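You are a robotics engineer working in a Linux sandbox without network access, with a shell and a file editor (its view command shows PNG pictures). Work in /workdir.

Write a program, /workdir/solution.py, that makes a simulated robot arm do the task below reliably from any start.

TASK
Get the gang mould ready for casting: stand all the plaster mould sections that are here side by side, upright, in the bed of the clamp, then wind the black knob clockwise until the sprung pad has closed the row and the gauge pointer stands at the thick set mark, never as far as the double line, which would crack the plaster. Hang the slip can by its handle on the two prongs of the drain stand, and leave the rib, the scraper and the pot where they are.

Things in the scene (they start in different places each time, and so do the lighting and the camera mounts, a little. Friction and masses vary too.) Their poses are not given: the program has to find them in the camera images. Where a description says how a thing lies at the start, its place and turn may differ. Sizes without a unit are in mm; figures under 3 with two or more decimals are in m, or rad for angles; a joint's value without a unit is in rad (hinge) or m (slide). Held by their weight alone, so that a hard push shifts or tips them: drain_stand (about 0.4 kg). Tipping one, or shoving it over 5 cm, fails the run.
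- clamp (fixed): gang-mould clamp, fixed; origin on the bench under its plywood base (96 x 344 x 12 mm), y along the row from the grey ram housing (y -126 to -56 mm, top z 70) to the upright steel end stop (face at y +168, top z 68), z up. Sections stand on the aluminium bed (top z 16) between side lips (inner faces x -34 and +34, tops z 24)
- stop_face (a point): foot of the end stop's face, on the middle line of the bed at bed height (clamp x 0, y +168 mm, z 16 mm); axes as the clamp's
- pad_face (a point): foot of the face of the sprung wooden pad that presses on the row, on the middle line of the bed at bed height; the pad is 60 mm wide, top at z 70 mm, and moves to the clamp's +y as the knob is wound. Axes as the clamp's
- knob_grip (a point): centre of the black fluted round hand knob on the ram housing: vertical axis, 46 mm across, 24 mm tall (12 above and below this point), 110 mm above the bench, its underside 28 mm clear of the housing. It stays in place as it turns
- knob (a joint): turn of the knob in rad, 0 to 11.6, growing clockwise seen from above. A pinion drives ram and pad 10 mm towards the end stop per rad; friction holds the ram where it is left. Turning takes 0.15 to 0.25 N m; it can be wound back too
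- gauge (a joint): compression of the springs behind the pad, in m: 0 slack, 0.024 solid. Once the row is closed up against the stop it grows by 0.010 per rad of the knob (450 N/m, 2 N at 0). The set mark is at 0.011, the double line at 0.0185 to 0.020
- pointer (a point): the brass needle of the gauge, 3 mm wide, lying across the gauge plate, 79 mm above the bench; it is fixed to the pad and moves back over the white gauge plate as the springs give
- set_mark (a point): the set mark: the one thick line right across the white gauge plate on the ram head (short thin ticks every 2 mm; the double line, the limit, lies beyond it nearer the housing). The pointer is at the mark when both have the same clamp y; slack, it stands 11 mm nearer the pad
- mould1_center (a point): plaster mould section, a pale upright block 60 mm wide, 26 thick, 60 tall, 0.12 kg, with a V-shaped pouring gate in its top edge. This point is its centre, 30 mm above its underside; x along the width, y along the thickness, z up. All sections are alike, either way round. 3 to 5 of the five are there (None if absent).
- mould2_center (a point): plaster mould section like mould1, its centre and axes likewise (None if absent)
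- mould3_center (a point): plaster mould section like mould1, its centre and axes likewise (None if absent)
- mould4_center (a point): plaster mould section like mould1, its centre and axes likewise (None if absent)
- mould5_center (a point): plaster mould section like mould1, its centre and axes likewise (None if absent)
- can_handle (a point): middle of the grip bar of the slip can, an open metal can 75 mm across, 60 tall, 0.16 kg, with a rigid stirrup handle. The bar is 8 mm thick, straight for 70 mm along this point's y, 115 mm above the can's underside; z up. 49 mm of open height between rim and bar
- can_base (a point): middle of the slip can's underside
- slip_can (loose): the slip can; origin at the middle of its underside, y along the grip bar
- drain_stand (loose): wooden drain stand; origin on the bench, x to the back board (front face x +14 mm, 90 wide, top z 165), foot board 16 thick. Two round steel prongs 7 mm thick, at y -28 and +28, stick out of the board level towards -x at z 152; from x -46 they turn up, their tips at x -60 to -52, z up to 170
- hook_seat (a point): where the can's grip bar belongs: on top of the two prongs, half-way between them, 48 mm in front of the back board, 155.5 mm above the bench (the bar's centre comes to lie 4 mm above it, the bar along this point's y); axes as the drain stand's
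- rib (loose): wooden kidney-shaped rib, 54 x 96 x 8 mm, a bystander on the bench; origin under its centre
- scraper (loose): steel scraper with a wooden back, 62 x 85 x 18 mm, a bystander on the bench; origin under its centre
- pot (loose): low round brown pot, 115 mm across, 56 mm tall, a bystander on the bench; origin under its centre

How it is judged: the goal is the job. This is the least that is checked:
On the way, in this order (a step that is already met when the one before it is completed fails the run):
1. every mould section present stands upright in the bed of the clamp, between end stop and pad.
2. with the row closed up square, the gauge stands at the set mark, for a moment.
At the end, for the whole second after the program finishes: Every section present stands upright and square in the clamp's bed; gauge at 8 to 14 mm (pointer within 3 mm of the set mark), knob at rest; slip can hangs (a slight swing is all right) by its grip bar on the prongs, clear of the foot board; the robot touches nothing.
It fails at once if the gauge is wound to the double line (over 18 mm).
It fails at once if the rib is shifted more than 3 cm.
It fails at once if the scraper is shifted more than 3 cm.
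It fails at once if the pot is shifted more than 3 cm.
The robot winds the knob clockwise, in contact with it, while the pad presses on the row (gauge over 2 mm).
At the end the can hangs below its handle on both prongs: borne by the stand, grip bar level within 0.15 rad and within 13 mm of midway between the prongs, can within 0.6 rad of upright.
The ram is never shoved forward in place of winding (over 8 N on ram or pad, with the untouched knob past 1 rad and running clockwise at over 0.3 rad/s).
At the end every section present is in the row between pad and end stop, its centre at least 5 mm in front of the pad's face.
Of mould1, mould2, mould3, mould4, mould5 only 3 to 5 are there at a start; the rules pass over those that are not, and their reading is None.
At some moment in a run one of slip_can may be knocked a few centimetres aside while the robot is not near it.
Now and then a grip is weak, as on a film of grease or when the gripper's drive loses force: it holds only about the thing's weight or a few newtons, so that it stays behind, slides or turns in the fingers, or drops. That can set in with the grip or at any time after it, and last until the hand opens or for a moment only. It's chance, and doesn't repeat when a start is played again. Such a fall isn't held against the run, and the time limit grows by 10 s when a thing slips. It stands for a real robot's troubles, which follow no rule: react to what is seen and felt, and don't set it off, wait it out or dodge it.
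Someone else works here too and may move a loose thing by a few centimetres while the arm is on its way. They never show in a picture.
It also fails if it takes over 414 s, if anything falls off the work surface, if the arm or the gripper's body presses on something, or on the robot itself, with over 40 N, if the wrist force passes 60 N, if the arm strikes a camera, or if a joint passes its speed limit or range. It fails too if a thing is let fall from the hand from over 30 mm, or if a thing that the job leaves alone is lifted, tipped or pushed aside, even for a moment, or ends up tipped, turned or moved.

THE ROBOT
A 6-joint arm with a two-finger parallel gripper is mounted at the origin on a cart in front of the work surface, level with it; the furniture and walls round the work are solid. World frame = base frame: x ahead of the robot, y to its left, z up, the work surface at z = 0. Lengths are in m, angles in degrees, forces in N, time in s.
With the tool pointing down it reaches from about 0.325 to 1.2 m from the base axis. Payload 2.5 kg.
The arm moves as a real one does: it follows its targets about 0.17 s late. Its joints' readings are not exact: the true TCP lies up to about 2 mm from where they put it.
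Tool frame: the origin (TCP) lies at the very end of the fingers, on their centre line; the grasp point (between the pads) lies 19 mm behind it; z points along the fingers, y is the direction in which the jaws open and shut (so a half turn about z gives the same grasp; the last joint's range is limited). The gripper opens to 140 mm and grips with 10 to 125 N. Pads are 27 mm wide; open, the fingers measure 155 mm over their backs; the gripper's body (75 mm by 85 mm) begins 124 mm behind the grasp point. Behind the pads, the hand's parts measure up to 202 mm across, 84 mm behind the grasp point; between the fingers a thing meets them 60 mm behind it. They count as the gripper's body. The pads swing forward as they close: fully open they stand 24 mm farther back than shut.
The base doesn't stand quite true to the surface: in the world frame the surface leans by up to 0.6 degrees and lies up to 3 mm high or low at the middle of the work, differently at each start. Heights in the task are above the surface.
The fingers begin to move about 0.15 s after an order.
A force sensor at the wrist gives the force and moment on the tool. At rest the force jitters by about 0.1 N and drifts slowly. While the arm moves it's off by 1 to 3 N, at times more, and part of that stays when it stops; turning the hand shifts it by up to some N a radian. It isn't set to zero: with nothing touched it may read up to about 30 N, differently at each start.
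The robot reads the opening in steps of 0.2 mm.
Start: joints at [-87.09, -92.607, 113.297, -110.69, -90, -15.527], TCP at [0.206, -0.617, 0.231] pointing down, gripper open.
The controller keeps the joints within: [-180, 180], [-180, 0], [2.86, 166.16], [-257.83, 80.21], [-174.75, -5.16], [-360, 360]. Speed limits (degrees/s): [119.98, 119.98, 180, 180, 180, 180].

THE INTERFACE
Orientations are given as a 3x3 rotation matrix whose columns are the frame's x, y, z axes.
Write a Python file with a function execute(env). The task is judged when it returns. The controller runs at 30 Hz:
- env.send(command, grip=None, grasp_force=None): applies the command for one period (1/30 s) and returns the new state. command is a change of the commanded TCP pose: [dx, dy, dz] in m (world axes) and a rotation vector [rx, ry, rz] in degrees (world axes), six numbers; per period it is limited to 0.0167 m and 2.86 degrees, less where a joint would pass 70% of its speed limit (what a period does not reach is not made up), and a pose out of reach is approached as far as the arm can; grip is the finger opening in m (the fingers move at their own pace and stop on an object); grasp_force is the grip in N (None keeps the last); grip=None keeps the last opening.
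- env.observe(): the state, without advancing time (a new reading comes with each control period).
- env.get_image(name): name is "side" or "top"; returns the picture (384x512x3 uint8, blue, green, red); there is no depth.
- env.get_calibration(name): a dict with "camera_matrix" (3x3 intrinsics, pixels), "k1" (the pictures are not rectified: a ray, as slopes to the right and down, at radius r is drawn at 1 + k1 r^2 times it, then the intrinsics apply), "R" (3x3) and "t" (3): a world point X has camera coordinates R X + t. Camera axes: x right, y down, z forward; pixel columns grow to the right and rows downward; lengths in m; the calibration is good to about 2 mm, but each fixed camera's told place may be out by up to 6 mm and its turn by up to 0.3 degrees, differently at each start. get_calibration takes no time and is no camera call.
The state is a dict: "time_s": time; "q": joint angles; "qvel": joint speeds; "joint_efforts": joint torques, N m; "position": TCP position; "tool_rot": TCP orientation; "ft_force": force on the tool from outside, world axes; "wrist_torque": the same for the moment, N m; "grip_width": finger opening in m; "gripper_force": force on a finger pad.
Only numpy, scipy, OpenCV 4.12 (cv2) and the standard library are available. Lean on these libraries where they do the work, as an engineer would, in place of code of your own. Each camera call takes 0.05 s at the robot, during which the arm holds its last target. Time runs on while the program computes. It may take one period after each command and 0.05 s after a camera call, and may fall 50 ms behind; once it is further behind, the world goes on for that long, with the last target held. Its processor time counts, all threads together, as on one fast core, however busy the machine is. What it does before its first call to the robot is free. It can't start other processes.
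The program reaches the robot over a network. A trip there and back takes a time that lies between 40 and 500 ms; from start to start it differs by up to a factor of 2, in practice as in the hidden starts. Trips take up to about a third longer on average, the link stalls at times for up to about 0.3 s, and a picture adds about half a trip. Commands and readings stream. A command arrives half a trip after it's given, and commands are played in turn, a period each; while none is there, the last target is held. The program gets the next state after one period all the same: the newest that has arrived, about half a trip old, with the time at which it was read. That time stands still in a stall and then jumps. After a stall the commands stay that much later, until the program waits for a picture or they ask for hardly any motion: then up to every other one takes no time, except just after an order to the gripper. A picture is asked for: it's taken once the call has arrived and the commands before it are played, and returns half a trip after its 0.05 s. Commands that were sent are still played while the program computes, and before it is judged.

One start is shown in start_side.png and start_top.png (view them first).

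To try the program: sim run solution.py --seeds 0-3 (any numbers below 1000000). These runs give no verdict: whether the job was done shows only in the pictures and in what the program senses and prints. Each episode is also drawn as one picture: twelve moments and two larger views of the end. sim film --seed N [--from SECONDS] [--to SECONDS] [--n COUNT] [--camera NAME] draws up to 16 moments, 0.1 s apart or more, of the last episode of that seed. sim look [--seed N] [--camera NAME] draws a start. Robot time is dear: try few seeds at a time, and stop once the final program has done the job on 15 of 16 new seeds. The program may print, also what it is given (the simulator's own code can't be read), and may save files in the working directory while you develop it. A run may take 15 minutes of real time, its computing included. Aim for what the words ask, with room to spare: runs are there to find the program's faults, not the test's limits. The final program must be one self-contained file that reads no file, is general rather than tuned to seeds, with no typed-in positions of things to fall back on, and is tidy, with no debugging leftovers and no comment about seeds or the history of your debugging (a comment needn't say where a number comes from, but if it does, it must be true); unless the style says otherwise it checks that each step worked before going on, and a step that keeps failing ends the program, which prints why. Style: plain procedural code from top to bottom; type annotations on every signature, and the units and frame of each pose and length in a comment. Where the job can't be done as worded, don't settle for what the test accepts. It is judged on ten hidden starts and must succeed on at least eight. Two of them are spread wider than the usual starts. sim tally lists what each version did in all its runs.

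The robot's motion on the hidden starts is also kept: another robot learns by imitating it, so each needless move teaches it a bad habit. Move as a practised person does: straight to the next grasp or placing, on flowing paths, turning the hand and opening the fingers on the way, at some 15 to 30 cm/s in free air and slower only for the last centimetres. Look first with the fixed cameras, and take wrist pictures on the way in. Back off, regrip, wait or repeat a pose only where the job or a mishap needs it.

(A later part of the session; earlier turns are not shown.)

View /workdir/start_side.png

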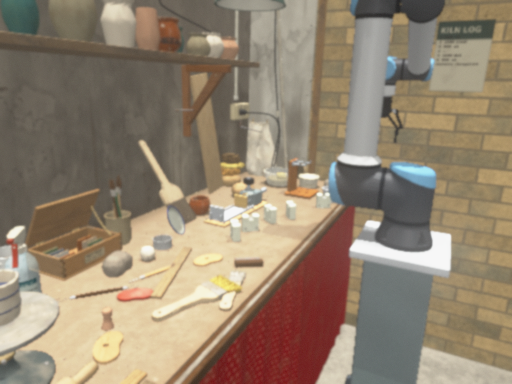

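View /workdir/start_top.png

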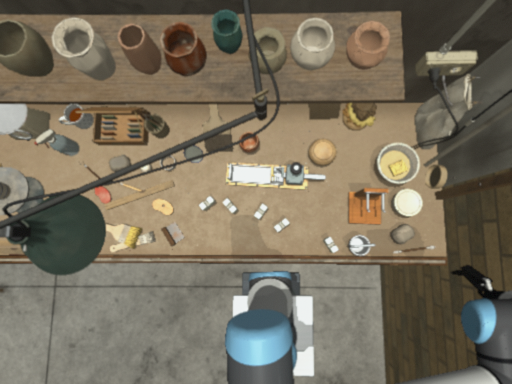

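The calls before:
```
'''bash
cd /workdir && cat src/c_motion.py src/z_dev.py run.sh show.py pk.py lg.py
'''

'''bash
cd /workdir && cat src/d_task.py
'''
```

```text

# ---------------------------------------------------------------- moving the arm

PERIOD = 1 / 30  # s
FAST, NEAR, SLOW = 0.28, 0.12, 0.04  # m/s: in free air, beside things, and over the last millimetres
SPIN = np.radians(78)  # rad/s of the hand
LIGHT_GRIP, KNOB_GRIP = 12.0, 15.0  # N; the arm is stiff and the link slow, so only a light grip lets things give

Legs = list[tuple[Array, float]]  # hand poses, each with the speed (m/s) of the leg that leads to it


def hand_matrix(hand: Array) -> Array:
    """The orientation of a hand pose (world frame): x the way the jaws move, z from the TCP towards the wrist."""
    return Rotation.from_euler("xz", [hand[4], hand[3]]).as_matrix()


def last_joint(hand: Array) -> float:
    """The last joint's angle (rad) for a hand pose that points down."""
    return arm_heading(hand) - hand[3] - np.pi / 2


def sensed_hand(state: dict) -> Array:
    """The hand pose that a state reports, for a hand that points down."""
    yaw = np.arctan2(state["tool_rot"][1, 1], state["tool_rot"][0, 1])
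    joints = np.radians(state["q"])
    turns = np.round((joints[0] - joints[5] - np.pi / 2 - yaw) / (2 * np.pi))
    return np.r_[state["position"], yaw + 2 * np.pi * turns, 0]


def hand_at(point: Array, yaw: float, near: float, limit: float = np.radians(330)) -> Array:
    """The downward hand pose at a world point (m) with its jaws along a yaw (rad).

    It is turned least from the yaw near, with the last joint within a limit (rad).
    """
    hand = np.r_[point, near + wrap_half(yaw - near), 0]
    while abs(last_joint(hand)) > limit:
        hand[3] += np.pi * np.sign(last_joint(hand))
    return hand


def raised(hand: Array, height: float) -> Array:
    """The hand pose with the TCP at another world z (m)."""
    return np.r_[hand[:2], height, hand[3:]]


def width(rig: dict) -> float:
    """The opening of the fingers as last read (mm)."""
    return rig["state"]["grip_width"] / MM


def step(rig: dict, hand: Array) -> dict:
    """Command a hand pose for one period, with the rig's opening (mm) and grip (N); returns the newest state."""
    rotation = Rotation.from_matrix(hand_matrix(hand) @ hand_matrix(rig["hand"]).T).as_rotvec(degrees=True)
    rig["state"] = rig["env"].send([*(hand[:3] - rig["hand"][:3]), *rotation], rig["opening"] * MM, rig["grip"])
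    rig["hand"], rig["narrowest"] = hand.copy(), min(rig["narrowest"], width(rig))
    return rig["state"]


def pause(rig: dict, seconds: float) -> None:
    """Hold the hand still."""
    for _ in range(round(seconds / PERIOD)):
        step(rig, rig["hand"])


def settle(rig: dict) -> None:
    """Wait until the arm is nearly there: by the time a call for a picture has reached it, it is at rest."""
    pause(rig, 0.2)
    for _ in range(60):
        error = sensed_hand(rig["state"]) - rig["hand"]
        if np.linalg.norm(error[:3]) < 0.015 and abs(error[3]) < 0.1:
            return
        step(rig, rig["hand"])
    raise Failure("the arm does not reach the pose it was sent to")


def travel(rig: dict, legs: Legs, keep: float = 0.0, opening: Optional[float] = None) -> bool:
    """Flow along legs, rounding the corners; once the first is done, the fingers go to an opening (mm) if given.

    Brakes and returns False if the wrist feels a collision or the fingers close to less than keep (mm).
    """
    poses = np.array([rig["hand"]] + [hand for hand, _ in legs])
    changes = np.diff(poses, axis=0)
    times = np.maximum(np.linalg.norm(changes[:, :3], axis=1) / [speed for _, speed in legs],
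                       np.linalg.norm(changes[:, 3:], axis=1) / SPIN)
    knots = np.r_[0, np.cumsum(times + 1e-6)]
    ticks = np.arange(-4, knots[-1] / PERIOD + 6) * PERIOD
    path = np.stack([np.interp(ticks, knots, column) for column in poses.T], 1)
    path = convolve1d(path, np.hanning(13) / np.hanning(13).sum(), axis=0, mode="nearest")
    for tick, hand in zip(ticks, path):
        if opening is not None and tick > knots[1] + 0.1:
            rig["opening"] = opening
        stride = hand - rig["hand"]
        force = step(rig, hand)["ft_force"] - rig["calm"]
        if np.linalg.norm(force) > 45 or width(rig) < keep:
            dbg("brake", rig["state"]["time_s"], force, width(rig))
            for share in (0.7, 0.4, 0.2):
                step(rig, rig["hand"] + share * stride)
            return False
    return True


def move(rig: dict, legs: Legs, opening: Optional[float] = None) -> None:
    """Travel with the empty hand, setting the fingers to an opening (mm) on the way if one is given."""
    if not travel(rig, legs, opening=opening):
        raise Failure("the hand ran into something on its way")


def close_fingers(rig: dict, force: float) -> float:
    """Close the fingers with a force (N) until they come to rest; returns their opening (mm)."""
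    start, rig["opening"], rig["grip"] = rig["opening"], 0.0, force
    readings = []
    for _ in range(75):
        time = step(rig, rig["hand"])["time_s"]
        readings.append((time, width(rig)))
        earlier = [opening for then, opening in readings if then < time - 0.06]
        if earlier and abs(earlier[-1] - width(rig)) < 0.5 and width(rig) < start - 2:
            break
    rig["narrowest"] = width(rig)
    return width(rig)


def open_fingers(rig: dict, opening: float) -> None:
    """Let go: open to an opening (mm) and give the fingers the time they need to come free."""
    rig["opening"] = opening
    pause(rig, 0.25)


# ---------------------------------------------------------------- keeping clear of things

def obstacles(scene: dict, without: Optional[Array] = None) -> Array:
    """World points (m) on the edges of all known things, except the one with a given pose."""
    things = [(SECTION_EDGES, pose) for pose in scene["loose"] + row_poses(scene)]
    things += [(clamp_edges(round(scene["ram"])), scene["clamp"]), (STAND_EDGES, scene["stand"]), (CAN_EDGES, scene["can"])]
    return np.vstack([to_world(scene, pose, points) for points, pose in things if pose is not without])


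@cache
def clamp_edges(ram: int) -> Array:
    """Points (mm, clamp frame) along the clamp's edges, with the pad's face at a clamp y (mm)."""
    return edges(clamp_shape(ram))


def hand_room(points: Array, hand: Array, opening: float) -> float:
    """The gap (mm) between world points (m) and the hand with its way out, at a hand pose and an opening (mm)."""
    x, y, z = ((points - hand[:3]) @ hand_matrix(hand) / MM).T
    tips = tips_back(opening)
    parts = [(opening / 2 + 8, 14, tips), (opening / 2 + 31, 19, tips + 60), (70, 45, 140)]  # mm: half sizes, start
    return float(min(np.max([abs(x) - half_x, abs(y) - half_y, start - z], axis=0).min() for half_x, half_y, start in parts))


def skyline(points: Array, start: Array, end: Array, radius: float) -> float:
    """The greatest world z (m) of the world points (m) within a radius (m) of the way between two places in plan."""
    way = end[:2] - start[:2]
    along = np.clip((points[:, :2] - start[:2]) @ way / max(way @ way, 1e-9), 0, 1)
    near = np.linalg.norm(points[:, :2] - start[:2] - along[:, None] * way, axis=1) < radius
    return float(points[near, 2].max(initial=0))


def cruise_z(points: Array, start: Array, end: Array) -> float:
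    """The TCP's world z (m) at which the empty hand clears the world points (m) between two hand poses."""
    return max(skyline(points, start, end, 0.06) + 0.02, skyline(points, start, end, 0.085) - 0.045, 0.085)


def over(rig: dict, points: Array, goal: Array) -> Legs:
    """Legs that take the empty hand up, over the world points (m), and to a hand pose above the things there."""
    here = rig["hand"]
    stations = np.linspace(raised(here, max(here[2], cruise_z(points, here, here))), goal, 7)
    for i in range(6):
        stations[i, 2] = max(stations[i, 2], cruise_z(points, stations[max(i - 1, 0)], stations[i + 1]))
    for i in range(1, 6):  # no dips between two high stretches
        stations[i, 2] = max(stations[i, 2], min(stations[:i, 2].max(), stations[i + 1:, 2].max()))
    return [(station, FAST) for station in stations]


def hover(points: Array, goal: Array, top: float) -> Array:
    """The hand pose from which to go down to a goal pose round a thing whose top is at world z top (m)."""
    return raised(goal, max(top + 0.022, cruise_z(points, goal, goal)))


def descend(rig: dict, points: Array, goal: Array, top: float, opening: float) -> None:
    """Take the hand over the world points (m) and down to a goal pose, opened (mm) round a thing whose top is at z top (m)."""
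    rig["opening"] = opening
    above = hover(points, goal, top)
    legs = over(rig, points, above) if np.linalg.norm(above[:2] - rig["hand"][:2]) > 0.01 else []
    move(rig, legs + [(raised(goal, top + 0.01), 0.18), (goal, NEAR)])



import pickle, copy, os, time, traceback
DEV = {"log": [], "pics": [], "dbg": []}
np.set_printoptions(precision=3, suppress=True, linewidth=220)
def dbg(*a):
    DEV["dbg"].append((DEV["log"][-1][3]["time_s"] if DEV["log"] else 0, *copy.deepcopy(a)))
class Rec:
    def __init__(s, env): s.env = env
    def observe(s): return s.env.observe()
    def get_calibration(s, n): return s.env.get_calibration(n)
    def get_image(s, n):
        im = s.env.get_image(n); sc = DEV.get("scene"); r = DEV.get("rig")
        DEV["pics"].append(dict(name=n, image=im, cal=s.env.get_calibration(n), t=s.env.observe()["time_s"], hand=r and r["hand"].copy(), opening=r and r["opening"],
                                scene=sc and copy.deepcopy({k: v for k, v in sc.items() if k != "first"})))
        return im
    def send(s, c, g=None, f=None):
        st = s.env.send(c, g, f); r = DEV.get("rig")
        DEV["log"].append((r and r["hand"].copy(), g, f, st)); return st
_execute = execute
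def execute(env):
    try: _execute(Rec(env))
    except Exception as e:
        if not type(e).__name__.startswith(("Stop","Motion")): traceback.print_exc(file=__import__("sys").stdout)
        raise
    finally:
        sc = DEV.get("scene")
        pickle.dump(dict(log=DEV["log"], pics=DEV["pics"], dbg=DEV["dbg"], scene=sc and {k: v for k, v in sc.items() if k != "first"}), open(OUT, "wb"))
#!/bin/bash
# usage: run.sh seed...
cd /workdir; mkdir -p runs
for s in "$@"; do
  (cat src/a_vision.py src/b_scene.py src/c_motion.py src/d_task.py src/z_dev.py $EXTRA; echo "OUT='runs/last.pkl'") > dev.py
  rm -f runs/last.pkl; sim run dev.py --seeds $s | grep -v '^1 run'; mv runs/last.pkl runs/r$s.pkl
done
import pickle,sys,numpy as np
np.set_printoptions(precision=3,suppress=True,linewidth=220)
r=pickle.load(open(f'runs/r{sys.argv[1]}.pkl','rb')); skip=sys.argv[2].split(',') if len(sys.argv)>2 else ['calib','sec']
for d in r['dbg']:
    if d[1] not in skip: print(round(d[0],1),*[round(float(x),3) if isinstance(x,(float,np.floating)) else x for x in d[1:]])
import pickle,sys,numpy as np,cv2
r=pickle.load(open(f'runs/r{sys.argv[1]}.pkl','rb'))
P=r['pics'];P=[P[int(i)] for i in sys.argv[2].split(',')] if len(sys.argv)>2 else P
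ims=[]
for p in P:
    o=cv2.resize(p['image'][120:290,150:410],None,fx=2.5,fy=2.5,interpolation=cv2.INTER_CUBIC);cv2.putText(o,f"{p['t']:.1f}",(5,20),0,.7,(0,0,255),2);ims.append(o)
ims+=[ims[0]*0]*(-len(ims)%3)
cv2.imwrite('m.png',np.vstack([np.hstack(ims[i:i+3]) for i in range(0,len(ims),3)]))
import pickle,sys,numpy as np
np.set_printoptions(precision=1,suppress=True,linewidth=220)
r=pickle.load(open(f'runs/r{sys.argv[1]}.pkl','rb'));a,b,k=float(sys.argv[2]),float(sys.argv[3]),int(sys.argv[4])
L=[l for l in r['log'] if a<=l[3]['time_s']<=b];f0=L[0][3]['ft_force'];t0=L[0][3]['wrist_torque']
for h,g,f,s in L[::k]: print(round(s['time_s'],2),h[:3]*1e3,round(np.degrees(h[3])),s['position']*1e3,'F',s['ft_force']-f0,'Tz',round(s['wrist_torque'][2]-t0[2],3),round(g*1e3),round(s['grip_width']*1e3,1),round(s['gripper_force'],1),round(s['q'][5]))
```

```text

# ---------------------------------------------------------------- looking on the way

def surroundings(scene: dict, pose: Array, half_x: float, half_y: float, height: float) -> Array:
    """World points (m) that fill an oval round a thing's pose, at its foot and at a height (half sizes and height in mm)."""
    oval = np.vstack([circle(0, 0, 0, 1, 12), circle(0, 0, 0, 0.5, 5)]) * [half_x, half_y, 0]
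    return to_world(scene, pose, np.vstack([oval, oval + height * UP]))


def row_surroundings(scene: dict, end: float) -> Array:
    """World points (m) that fill the bed from the end stop to a clamp y (mm), at the height of the sections' tops."""
    return to_world(scene, scene["clamp"], [(x, y, BED_Z + TALL) for x in (-36, 36) for y in np.linspace(end, STOP_Y, 5)])


def viewpoint(rig: dict, scene: dict, goal: Array, opening: float, watch: Array, share: float) -> Array:
    """A hand pose close to a goal pose, and on the way if it can be, for a picture from the top camera.

    With the fingers at an opening (mm), the camera sees at least a share of the world points watch (m).
    """
    def sees(hand: Array) -> bool:
        return seen_share(scene["cameras"]["top"], arm_balls(hand, opening), watch) >= share

    points, here = obstacles(scene), rig["hand"]
    places = goal[:2] + np.vstack([circle(0, 0, 0, radius, min(1 + round(radius * 160), 24))[:, :2]
                                   for radius in np.arange(0, 0.6, 0.02)])
    done, rest = np.linalg.norm(places - here[:2], axis=1), np.linalg.norm(places - goal[:2], axis=1)
    free = ((np.linalg.norm(places, axis=1) > 0.36) & (abs(places[:, 0] - 0.46) < 0.21) & (abs(places[:, 1] + 0.06) < 0.48))
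    for i in np.argsort(done + 1.3 * rest + 3 * np.maximum(rest - 0.12, 0)):
        yaw_left = np.clip((goal[3] - here[3]) * rest[i] / (done[i] + rest[i] + 1e-6), -0.5, 0.5)
        hand = np.r_[places[i], max(0.1, goal[2] + 0.045), goal[3] - yaw_left, 0]
        if (free[i] or i == 0) and sees(hand):
            hand[2] = max(hand[2], cruise_z(points, hand, goal))
            if sees(hand) and abs(last_joint(hand)) < np.radians(355):
                return hand
    raise Failure("there is no place from which the camera sees the work")


def picture(rig: dict, scene: dict, names: Sequence[str]) -> dict:
    """Let the arm settle and take shots with the named cameras, calibrating them against the hand as well.

    Until the two views are tied together, both cameras are used.
    """
    settle(rig)
    images = {name: rig["env"].get_image(name) for name in (names if scene["ties"] else ("top", "side"))}
    rig["calm"] = rig["env"].observe()["ft_force"]
    if "top" in images:
        mark_cap(scene, images["top"], rig["hand"])
    if "side" in images:
        mark_hand(scene, images["side"], rig["hand"], rig["opening"])
    if not scene["marks"]:
        raise Failure("the cameras do not see the robot's hand")
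    calibrate(scene)
    if not scene["ties"]:
        tie_views(scene)
        calibrate(scene)
    balls = arm_balls(rig["hand"], rig["opening"])
    return {name: make_shot(scene["cameras"][name], image, balls) for name, image in images.items()}


def look(rig: dict, scene: dict, goal: Array, opening: float, watch: Array, share: float = 1.0) -> dict:
    """Head for a goal hand pose with an opening (mm), and take a top shot of a share of the world points watch (m)."""
    move(rig, over(rig, obstacles(scene), viewpoint(rig, scene, goal, opening, watch, share)), opening)
    return picture(rig, scene, ["top"])["top"]


# ---------------------------------------------------------------- standing a fallen section up

def free_spot(scene: dict, points: Array) -> Array:
    """A world point (m) on the bench before the clamp that is well clear of the world points (m)."""
    spots = to_world(scene, scene["clamp"], [(x, y, 0) for x in range(-220, -119, 25) for y in range(-140, 101, 20)])
    spots = spots[spots[:, 0] > 0.39]
    room = [np.linalg.norm(points[:, :2] - spot[:2], axis=1).min() for spot in spots]
    return spots[np.argmax(room)]


def lean_is_safe(hand: Array) -> bool:
    """Whether a hand pose keeps the wrist away from the arm's base and from the back and the ends of the bench."""
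    wrist = hand[:3] + 0.36 * hand_matrix(hand)[:, 2]
    return abs(hand[4]) < 0.2 or (np.linalg.norm(wrist[:2]) > 0.4 and 0.25 < wrist[0] < 0.68 and abs(wrist[1]) < 0.45)


def righting_grasp(rig: dict, scene: dict, lie: Array, points: Array) -> tuple[Array, float, float]:
    """The grasp that brings a section nearest to upright, clear of the world points (m).

    Returns the hand pose, the size (mm) between the pads, and the roll (rad) about the jaws' direction
    to make before setting it down. The hand leans by half the roll before it, and the other way after it.
    """
    axes, options = Rotation.from_rotvec(lie[3:]).as_matrix(), []
    for axis, size in ((axes[:, 0], WIDTH), (axes[:, 1], THICK)):
        if abs(axis[2]) < 0.7:
            yaw = hand_at(lie[:3], np.arctan2(axis[1], axis[0]), rig["hand"][3], np.radians(200))[3]
            _, sideways, upwards = axes[:, 2] @ turn(yaw)
            tilt = np.arctan2(-sideways, upwards)
            options += [(abs(quarters), -size, quarters * np.pi / 2 - tilt, yaw) for quarters in range(-2, 3)
                        if abs(quarters * np.pi / 2 - tilt) < 1.8]
    for _, negated_size, roll, yaw in sorted(options):
        size = -negated_size
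        for short in (-4, 1, 6, 11):  # mm by which the finger tips stop short of the section's centre
            hand = np.r_[lie[:3], yaw, -roll / 2]
            hand[:3] += (short - tips_back(size)) * MM * hand_matrix(hand)[:, 2]
            lowest = short * np.cos(roll / 2) - 14 * abs(np.sin(roll / 2))  # mm, of the pads against that centre
            if lowest > 6.5 - THICK / 2 and lean_is_safe(hand) and hand_room(points, hand, size + 20) > 2:
                return hand, size, roll
    raise Failure("there is no room to take hold of a mould section")


def set_aside(rig: dict, scene: dict, lie: Array) -> None:
    """Move a section that has fallen or is hemmed in to a free spot, a step nearer to upright."""
    points = obstacles(scene)
    grasp, size, roll = righting_grasp(rig, scene, lie, points)
    spot = free_spot(scene, points)
    release = hand_at(spot, np.arctan2(spot[1], spot[0]), grasp[3], np.radians(270))
    release[4] = roll / 2
    change = hand_matrix(release) @ hand_matrix(grasp).T
    underside = ((tumbled(lie)["points"] - lie[:3]) @ change.T)[:, 2].min()
    release[:3] = spot + (4 * MM - underside) * UP + change @ (grasp[:3] - lie[:3])
    dbg("aside", grasp, size, roll, release)

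    def backed(hand: Array) -> Array:
        return hand + np.r_[0.06 * hand_matrix(hand)[:, 2], 0, 0]

    def upright_above(hand: Array) -> Array:
        place = np.r_[backed(hand)[:4], 0]
        return raised(place, max(0.13, skyline(points, place, place, 0.12) + 0.02))

    entry = upright_above(grasp)
    move(rig, over(rig, points, entry) + [(backed(grasp), NEAR), (grasp, 0.06)], size + 20)
    height = max(skyline(points, grasp, release, 0.075), 0.01) + 0.06
    lifted, arrived = raised(grasp, max(height, grasp[2] + 0.04)), raised(release, max(height, release[2] + 0.03))
    turning = raised((lifted + arrived) / 2, max(lifted[2], arrived[2]))
    legs = [(lifted, 0.1), (turning, 0.15), (arrived, 0.15), (raised(release, release[2] + 0.012), 0.1), (release, SLOW)]
    is_held = abs(close_fingers(rig, LIGHT_GRIP) - size) < 6 and travel(rig, legs, keep=size - 8)
    dbg("asided", is_held, width(rig))
    pause(rig, 0.2)
    open_fingers(rig, size + 24)
    move(rig, [(backed(rig["hand"]), NEAR), (upright_above(rig["hand"]), 0.2)])


def take_stock(rig: dict, scene: dict, place: Array) -> None:
    """After a mishap near a world point (m), look until every section stands in the row or upright on the bench."""
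    def missing() -> int:
        return scene["count"] - len(scene["row"]) - len(scene["loose"])

    nearby = surroundings(scene, np.r_[place[:2], 0, 0], 50, 50, TALL)
    follow_sections(scene, look(rig, scene, np.r_[place[:2], 0.05, rig["hand"][3], 0], 84, nearby))
    for _ in range(7):
        if missing() == 0:
            return
        places = [place] + [pose[:3] for pose in scene["loose"]]
        watch = [surroundings(scene, np.r_[xyz[:2], 0, 0], radius, radius, TALL) for xyz, radius in zip(places, [110] + [30] * 5)]
        watch.append(row_surroundings(scene, scene["ram"]))
        shots = {"top": look(rig, scene, raised(rig["hand"], 0.1), 84, np.vstack(watch))}
        check_row(scene, shots["top"])
        scene["loose"] = find_sections(scene, shots["top"])
        if missing() < 0:
            raise Failure("there seem to be more mould sections than at the start")
        if missing() > 0:
            lie = find_stray(scene, {**shots, **picture(rig, scene, ["side"])})
            x, y, _ = to_local(scene["clamp"], lie[:3])
            along_width, _, upwards = (turn(scene["clamp"][3]).T @ Rotation.from_rotvec(lie[3:]).as_matrix()).T
            if upwards[2] > 0.995 and abs(along_width[0]) > 0.99 and abs(x) < 5 and -2 < y - next_slot(scene)[0] < 16:
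                scene["row"].append(y)
            else:
                set_aside(rig, scene, lie)
                place = rig["hand"][:3]
    raise Failure("a fallen mould section cannot be stood up")


# ---------------------------------------------------------------- loading the sections

HANG = TALL - 28 - tips_back(WIDTH)  # mm from a held section's underside up to the TCP, with 28 mm between the pads
ROW_GAP = 2.0  # mm left between neighbours, for the pad to close
CARRY_Z = 48.0  # mm of a carried section's underside above the bench: over the lips even if it slides in the fingers


def next_slot(scene: dict) -> tuple[float, float]:
    """The clamp y (mm) at which the next section enters the bed, and that at which it is set down."""
    row = sorted(scene["row"], reverse=True)
    for wall, other in zip([STOP_Y] + [y - THICK / 2 for y in row], [y + THICK / 2 for y in row] + [scene["ram"]]):
        slack = min(12.0, (wall - other - THICK) / 2)
        if slack > 1.5:
            return wall - THICK / 2 - slack, wall - THICK / 2 - min(ROW_GAP, slack)
    raise Failure("there is no room left in the bed")


def porch(scene: dict) -> Array:
    """The world point (m) on the bench beside the bed from which the next section is led in."""
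    return to_world(scene, scene["clamp"], (-80, next_slot(scene)[0], 0))


def bed_yaw(scene: dict, near: float) -> float:
    """The hand's yaw (rad) over the bed that is nearest to a yaw."""
    return hand_at(scene["clamp"][:3], scene["clamp"][3], near)[3]


def section_grasp(rig: dict, scene: dict, pose: Array) -> tuple[Array, float, float]:
    """The hand pose for a section, across its width, with the opening and the room that this leaves (mm).

    Its yaw is chosen for the least turning on the way there, to the bed, and later to the knob.
    """
    def turning(hand: Array) -> float:
        at_bed = bed_yaw(scene, hand[3])
        to_knob = max(winding_yaw(scene) - at_bed, 0)
        return abs(hand[3] - rig["hand"][3]) + abs(at_bed - hand[3]) + to_knob / len(scene["loose"])

    point, points = to_world(scene, pose, (0, 0, HANG)), obstacles(scene, pose)
    hand = min((hand_at(point, pose[3], rig["hand"][3] + half) for half in (0, np.pi, -np.pi)), key=turning)
    for opening in (84.0, 78.0, 73.0, 69.0):
        room = hand_room(points, hand, opening)
        if room > (opening - WIDTH) / 2 - 3:
            break
    return hand, opening, room


def choose_section(rig: dict, scene: dict) -> Array:
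    """The pose of the section to fetch next: one with room for the fingers, a free way to the bed and a short trip."""
    def cost(pose: Array) -> float:
        _, _, room = section_grasp(rig, scene, pose)
        is_blocked = skyline(obstacles(scene, pose), pose, porch(scene), 0.045) > 0.035
        trip = np.linalg.norm(pose[:2] - rig["hand"][:2]) - 0.5 * np.linalg.norm(pose[:2] - porch(scene)[:2])
        return trip + 0.15 * is_blocked + 0.1 * max(6 - room, 0)

    return min(scene["loose"], key=cost)


def behind_others(scene: dict, shot: dict, pose: Array) -> dict:
    """A side shot in which the sections that stand in front of the one at a pose count as hidden."""
    def distance(thing: Array) -> float:
        return float(np.linalg.norm(thing[:3] - eye(shot["camera"])))

    return covering(shot, [placed(scene, SECTION, other) for other in scene["loose"] if distance(other) < distance(pose)])


def reach_section(rig: dict, scene: dict, pose: Array) -> Optional[Array]:
    """Bring the open hand close to a section and make sure of its place; returns its pose, or None if it is gone.

    From straight above it only the side camera sees it. If that view is blocked, or shows that the
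    section has been moved, the top camera looks past the hand.
    """
    goal, opening, _ = section_grasp(rig, scene, pose)
    above, camera = hover(obstacles(scene), goal, to_world(scene, pose, TALL * UP)[2]), scene["cameras"]["side"]
    foreseen = {**scene["first"]["side"], "camera": camera, "hidden": balls_mask(camera, arm_balls(above, opening))}
    if hidden_share(behind_others(scene, foreseen, pose), placed(scene, SECTION, pose)) < 0.45:
        move(rig, over(rig, obstacles(scene), above), opening)
        shot = behind_others(scene, picture(rig, scene, ["side"])["side"], pose)
        centre = to_world(scene, pose, SECTION_CENTRE)
        pixel, quality = fit_pixel(shot, placed(scene, SECTION, pose), centre)
        dbg("check", pixel - project(shot["camera"], centre), quality)
        if quality > 0.75 and np.linalg.norm(pixel - project(shot["camera"], centre)) < 1.1:
            return pose
    for half_size in (42, 80):  # mm
        shot = look(rig, scene, goal, opening, surroundings(scene, pose, half_size, half_size - 12, TALL))
        follow_sections(scene, shot)
        seen = [new for new in scene["loose"] if in_view(scene, shot, new)]
        gaps = [np.linalg.norm(new[:2] - pose[:2]) for new in seen]
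        if seen and min(gaps) < 0.05:
            return seen[np.argmin(gaps)]
    return None


def carry_to_bed(rig: dict, scene: dict) -> bool:
    """Carry the section in the hand to the end of the row and set it down; False if it is lost or meets something."""
    def holding(x: float, y: float, z: float) -> Array:
        """The hand pose that has the middle of the section's underside at a point (mm, clamp frame)."""
        return np.r_[to_world(scene, scene["clamp"], (x, y, z + HANG)), yaw, 0]

    here, points, (entry, slot) = rig["hand"], obstacles(scene), next_slot(scene)
    yaw = bed_yaw(scene, here[3])
    beside, inside = holding(-80, entry, CARRY_Z), holding(0, entry, CARRY_Z - 4)
    is_roomy = entry <= slot - 5
    if is_roomy and to_local(scene["clamp"], here[:3])[0] < -80 and skyline(points, here, beside, 0.045) < 0.035:
        legs = [(raised(here, beside[2]), NEAR), (beside, FAST), (inside, 0.2)]
    else:
        height = skyline(points, here, inside, 0.048) + (HANG + 16) * MM
        legs = [(raised(here, height), 0.18), (raised(inside, height), FAST), (inside, NEAR)]
    dbg("carry", legs[0][0][2])
    legs += [(holding(0, (entry + slot) / 2, LIP_Z + 3), 0.08), (holding(0, slot, BED_Z + 2), SLOW)]
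    if not travel(rig, legs, keep=WIDTH - 6):
        return False
    pause(rig, 0.1)
    scene["row"].append(slot)
    return True


def load_section(rig: dict, scene: dict) -> None:
    """Make one try at standing a loose section in the bed, and take stock if it goes wrong."""
    chosen = choose_section(rig, scene)
    pose = reach_section(rig, scene, chosen)
    if pose is None:
        scene["loose"] = [other for other in scene["loose"] if other is not chosen]
        take_stock(rig, scene, chosen)
        return
    goal, opening, room = section_grasp(rig, scene, pose)
    dbg("grasp", goal, opening, room)
    scene["loose"] = [other for other in scene["loose"] if other is not pose]
    if room < 1:
        set_aside(rig, scene, np.r_[to_world(scene, pose, SECTION_CENTRE), pose[3] * UP])
        take_stock(rig, scene, rig["hand"])
        return
    descend(rig, obstacles(scene), goal, to_world(scene, pose, TALL * UP)[2], opening)
    is_placed = abs(close_fingers(rig, LIGHT_GRIP) - WIDTH) < 4 and carry_to_bed(rig, scene)
    place = rig["state"]["position"]
    open_fingers(rig, opening if np.linalg.norm(rig["hand"][:2] - goal[:2]) < 0.02 else 84)
    if not is_placed or rig["narrowest"] < WIDTH - 6:
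        print("A section slipped from the fingers.")
        if is_placed:
            scene["row"].pop()
        take_stock(rig, scene, place)


def load_sections(rig: dict, scene: dict) -> None:
    """Stand every section in the bed, and check the row on the way to the knob."""
    for _ in range(scene["count"] + 8):
        if scene["loose"]:
            load_section(rig, scene)
            continue
        shot = look(rig, scene, knob_grasp(rig, scene), KNOB_OPENING, row_surroundings(scene, min(scene["row"]) - 16))
        check_row(scene, shot)
        if len(scene["row"]) == scene["count"]:
            follow_can_and_stand(scene, shot)
            return
        print("The row is not in order.")
        take_stock(rig, scene, to_world(scene, scene["clamp"], (0, 90, 0)))
    raise Failure("the sections keep failing to reach their places in the bed")


# ---------------------------------------------------------------- winding the knob

KNOB_OPENING = 70.0  # mm
KNOB_GIVE = 0.04 * MM  # m/N by which the hand gives sideways


def gauge(scene: dict) -> float:
    """The springs' compression (mm) with the whole row closed up; negative while the pad is still short of that."""
    return scene["ram"] - (STOP_Y - THICK * scene["count"])


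def turn_needed(scene: dict) -> float:
    """The clockwise turn of the knob (rad) that brings the gauge to the set mark."""
    return (SET_MARK - gauge(scene)) / RAM_PER_RAD


def winding_yaw(scene: dict) -> float:
    """The least yaw (rad) at which the hand can take the knob and wind it all the way in one grip."""
    return last_joint(np.r_[to_world(scene, scene["clamp"], KNOB), 0]) - np.radians(345) + turn_needed(scene)


def knob_grasp(rig: dict, scene: dict) -> Array:
    """The hand pose at the knob."""
    return np.r_[to_world(scene, scene["clamp"], KNOB - 20 * UP), max(rig["hand"][3], winding_yaw(scene)), 0]


def knob_orbit(readings: list[tuple[complex, complex]], yaw: float) -> Array:
    """Where the TCP should be at a yaw (rad) for the knob to feel no push: world x, y (m) from where it took the knob.

    Gripped off its axis, the knob makes the TCP circle that axis. readings are the direction of the
    jaws and the place (m) at which the push would have vanished, both as x + iy; the latest count most.
    """
    headings, places = np.array(readings).T
    weights = 0.98 ** np.arange(len(places))[::-1]
    terms = np.vstack([np.c_[np.ones(len(places)), headings] * weights[:, None], 0.15 * np.eye(2)])
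    axis, offset = np.linalg.lstsq(terms, np.r_[places * weights, 0, 0], rcond=None)[0]
    place = axis + offset * np.exp(1j * yaw)
    return np.array([place.real, place.imag])


def wind(rig: dict, scene: dict) -> None:
    """Take the knob, turn it by what the gauge needs, yielding to its axis, and let go."""
    goal, angle = knob_grasp(rig, scene), turn_needed(scene)
    descend(rig, obstacles(scene), goal, goal[2] + 0.032, KNOB_OPENING)
    calm = rig["state"]["ft_force"]
    if abs(close_fingers(rig, KNOB_GRIP) - 45) > 4:
        raise Failure("the fingers did not close on the knob")
    dbg("knob", width(rig), rig["state"]["ft_force"] - calm, angle, goal)
    rates = np.convolve(np.ones(int(abs(angle) / SPIN / PERIOD) + 1), np.hanning(33))
    readings = []
    for turned in np.cumsum(rates) / rates.sum() * angle:
        state = rig["state"]
        ease = state["position"] - goal[:3] + (state["ft_force"] - calm) * KNOB_GIVE
        readings.append((complex(*state["tool_rot"][:2, 1]), complex(*ease[:2])))
        shift = goal[:2] + knob_orbit(readings, goal[3] - turned) - rig["hand"][:2]
        step(rig, np.r_[rig["hand"][:2] + np.clip(0.3 * shift, -0.2 * MM, 0.2 * MM), goal[2], goal[3] - turned, 0])
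    dbg("wound", knob_orbit(readings, 0) / 2e-3 + knob_orbit(readings, np.pi) / 2e-3)
    pause(rig, 0.1)
    open_fingers(rig, KNOB_OPENING)
    scene["ram"] += angle * RAM_PER_RAD
    scene["row"] = list(STOP_Y - THICK * (np.arange(scene["count"]) + 0.5))


def close_row(rig: dict, scene: dict) -> dict:
    """Wind the gauge to the set mark and check it on the way to the can; returns the top shot taken there."""
    for _ in range(4):
        wind(rig, scene)
        shot = look(rig, scene, can_grasp(rig, scene), CAN_OPENING, surroundings(scene, scene["can"], 34, 34, 60), 0.6)
        if hidden_share(shot, clamp_solids(scene, scene["ram"])[0]) > 0.1:
            shot = look(rig, scene, can_grasp(rig, scene), CAN_OPENING, row_surroundings(scene, -190))
        expected, scene["ram"] = scene["ram"], read_ram(scene, shot)
        print(f"The gauge reads {gauge(scene):.1f} mm.")
        if abs(scene["ram"] - expected) < 2.2:
            return shot
    raise Failure("the gauge does not come to the set mark")


# ---------------------------------------------------------------- hanging the can

CAN_OPENING = 44.0  # mm
PAST_BAR = 17.0  # mm by which the finger tips reach past the centre of the grip bar
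THREAD_Z = 193.0  # mm, stand frame: the bar's height at which the prongs' tips pass between bar and rim


def can_grasp(rig: dict, scene: dict) -> Array:
    """The hand pose at the middle of the can's grip bar."""
    return hand_at(to_world(scene, scene["can"], (0, 0, BAR_Z - PAST_BAR)), scene["can"][3], rig["hand"][3])


def carry_to_stand(rig: dict, scene: dict) -> bool:
    """Thread the handle of the can in the hand over the prongs and lower it; False if it is lost or meets something."""
    def holding(x: float, y: float, z: float, turned: float = 1.0) -> Array:
        """The hand pose that has the bar's centre at a point (mm, stand frame), with a share of the turn done."""
        return np.r_[to_world(scene, scene["stand"], (x, y, z - PAST_BAR)), here[3] + turned * (yaw - here[3]), 0]

    here = rig["hand"]
    yaw = hand_at(scene["stand"][:3], scene["stand"][3], here[3])[3]
    x, y, _ = to_local(scene["stand"], here[:3])
    if x > -105 and abs(y) < 80:  # under the prongs: draw it out before lifting it
        legs = [(raised(here, here[2] + 0.005), SLOW), (holding(-125, y, BAR_Z + 21, 0), NEAR)]
    else:
        legs = [(raised(here, here[2] + 0.032), NEAR)]
    if x > -140:  # round the prongs' tips
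        legs.append((holding(-125, np.clip(y, -70, 70), 170, 0.5), 0.2))
    legs += [(holding(-100, 0, THREAD_Z), 0.22), (holding(SEAT[0], 0, THREAD_Z), NEAR),
             (holding(SEAT[0], 0, SEAT[2] + 8), 0.08), (holding(SEAT[0], 0, SEAT[2] + 1), 0.03)]
    return travel(rig, legs, keep=4)


def hang_can(rig: dict, scene: dict, shot: dict) -> None:
    """Hang the can on the prongs, starting from a top shot taken close to it, and check that it hangs."""
    for _ in range(5):
        if not follow_can_and_stand(scene, shot):
            watch = surroundings(scene, scene["can"], 100, 100, 60)
            if not follow_can_and_stand(scene, look(rig, scene, can_grasp(rig, scene), CAN_OPENING, watch)):
                raise Failure("the slip can is not to be seen standing anywhere")
        goal = can_grasp(rig, scene)
        descend(rig, obstacles(scene, scene["can"]), goal, goal[2] + 0.022, CAN_OPENING)
        is_hung = abs(close_fingers(rig, LIGHT_GRIP) - 8) < 4 and carry_to_stand(rig, scene)
        place = rig["state"]["position"]
        pause(rig, 0.1)
        open_fingers(rig, 36)
        scene["can"] = pose_on(scene["stand"], SEAT - BAR_Z * UP) if is_hung else np.r_[place[:2], 0, scene["can"][3]]
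        watch = surroundings(scene, scene["can"], 34, 34, 60) if is_hung else surroundings(scene, scene["can"], 55, 55, 90)
        shot = look(rig, scene, can_grasp(rig, scene) if not is_hung else rig["hand"], 36, watch, 0.6 if is_hung else 1.0)
        if is_hung and rig["narrowest"] > 4 and can_is_at(scene, shot, scene["can"], 0.012):
            return
        print("The can slipped from the fingers or does not hang.")
    raise Failure("the slip can does not stay on the prongs")


def execute(env: Any) -> None:
    """Do the job, or print why it had to stop."""
    cv2.setNumThreads(1)
    state = env.observe()
    # The rig: the last commanded hand pose, opening (mm) and grip (N), the newest state, the wrist force with
    # nothing touched (N, world axes), and the narrowest opening (mm) since the fingers last took hold.
    rig = {"env": env, "hand": sensed_hand(state), "opening": 140.0, "grip": LIGHT_GRIP, "state": state,
           "calm": state["ft_force"], "narrowest": 140.0}
    try:
        scene = survey({name: env.get_calibration(name) for name in ("top", "side")},
                       {name: env.get_image(name) for name in ("top", "side")}, rig["hand"])
        DEV["scene"], DEV["rig"] = scene, rig
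        load_sections(rig, scene)
        shot = close_row(rig, scene)
        hang_can(rig, scene, shot)
        print(f"Done: {scene['count']} sections are clamped and the can hangs on the stand.")
    except Failure as failure:
        print(f"Stopped: {failure}.")
```

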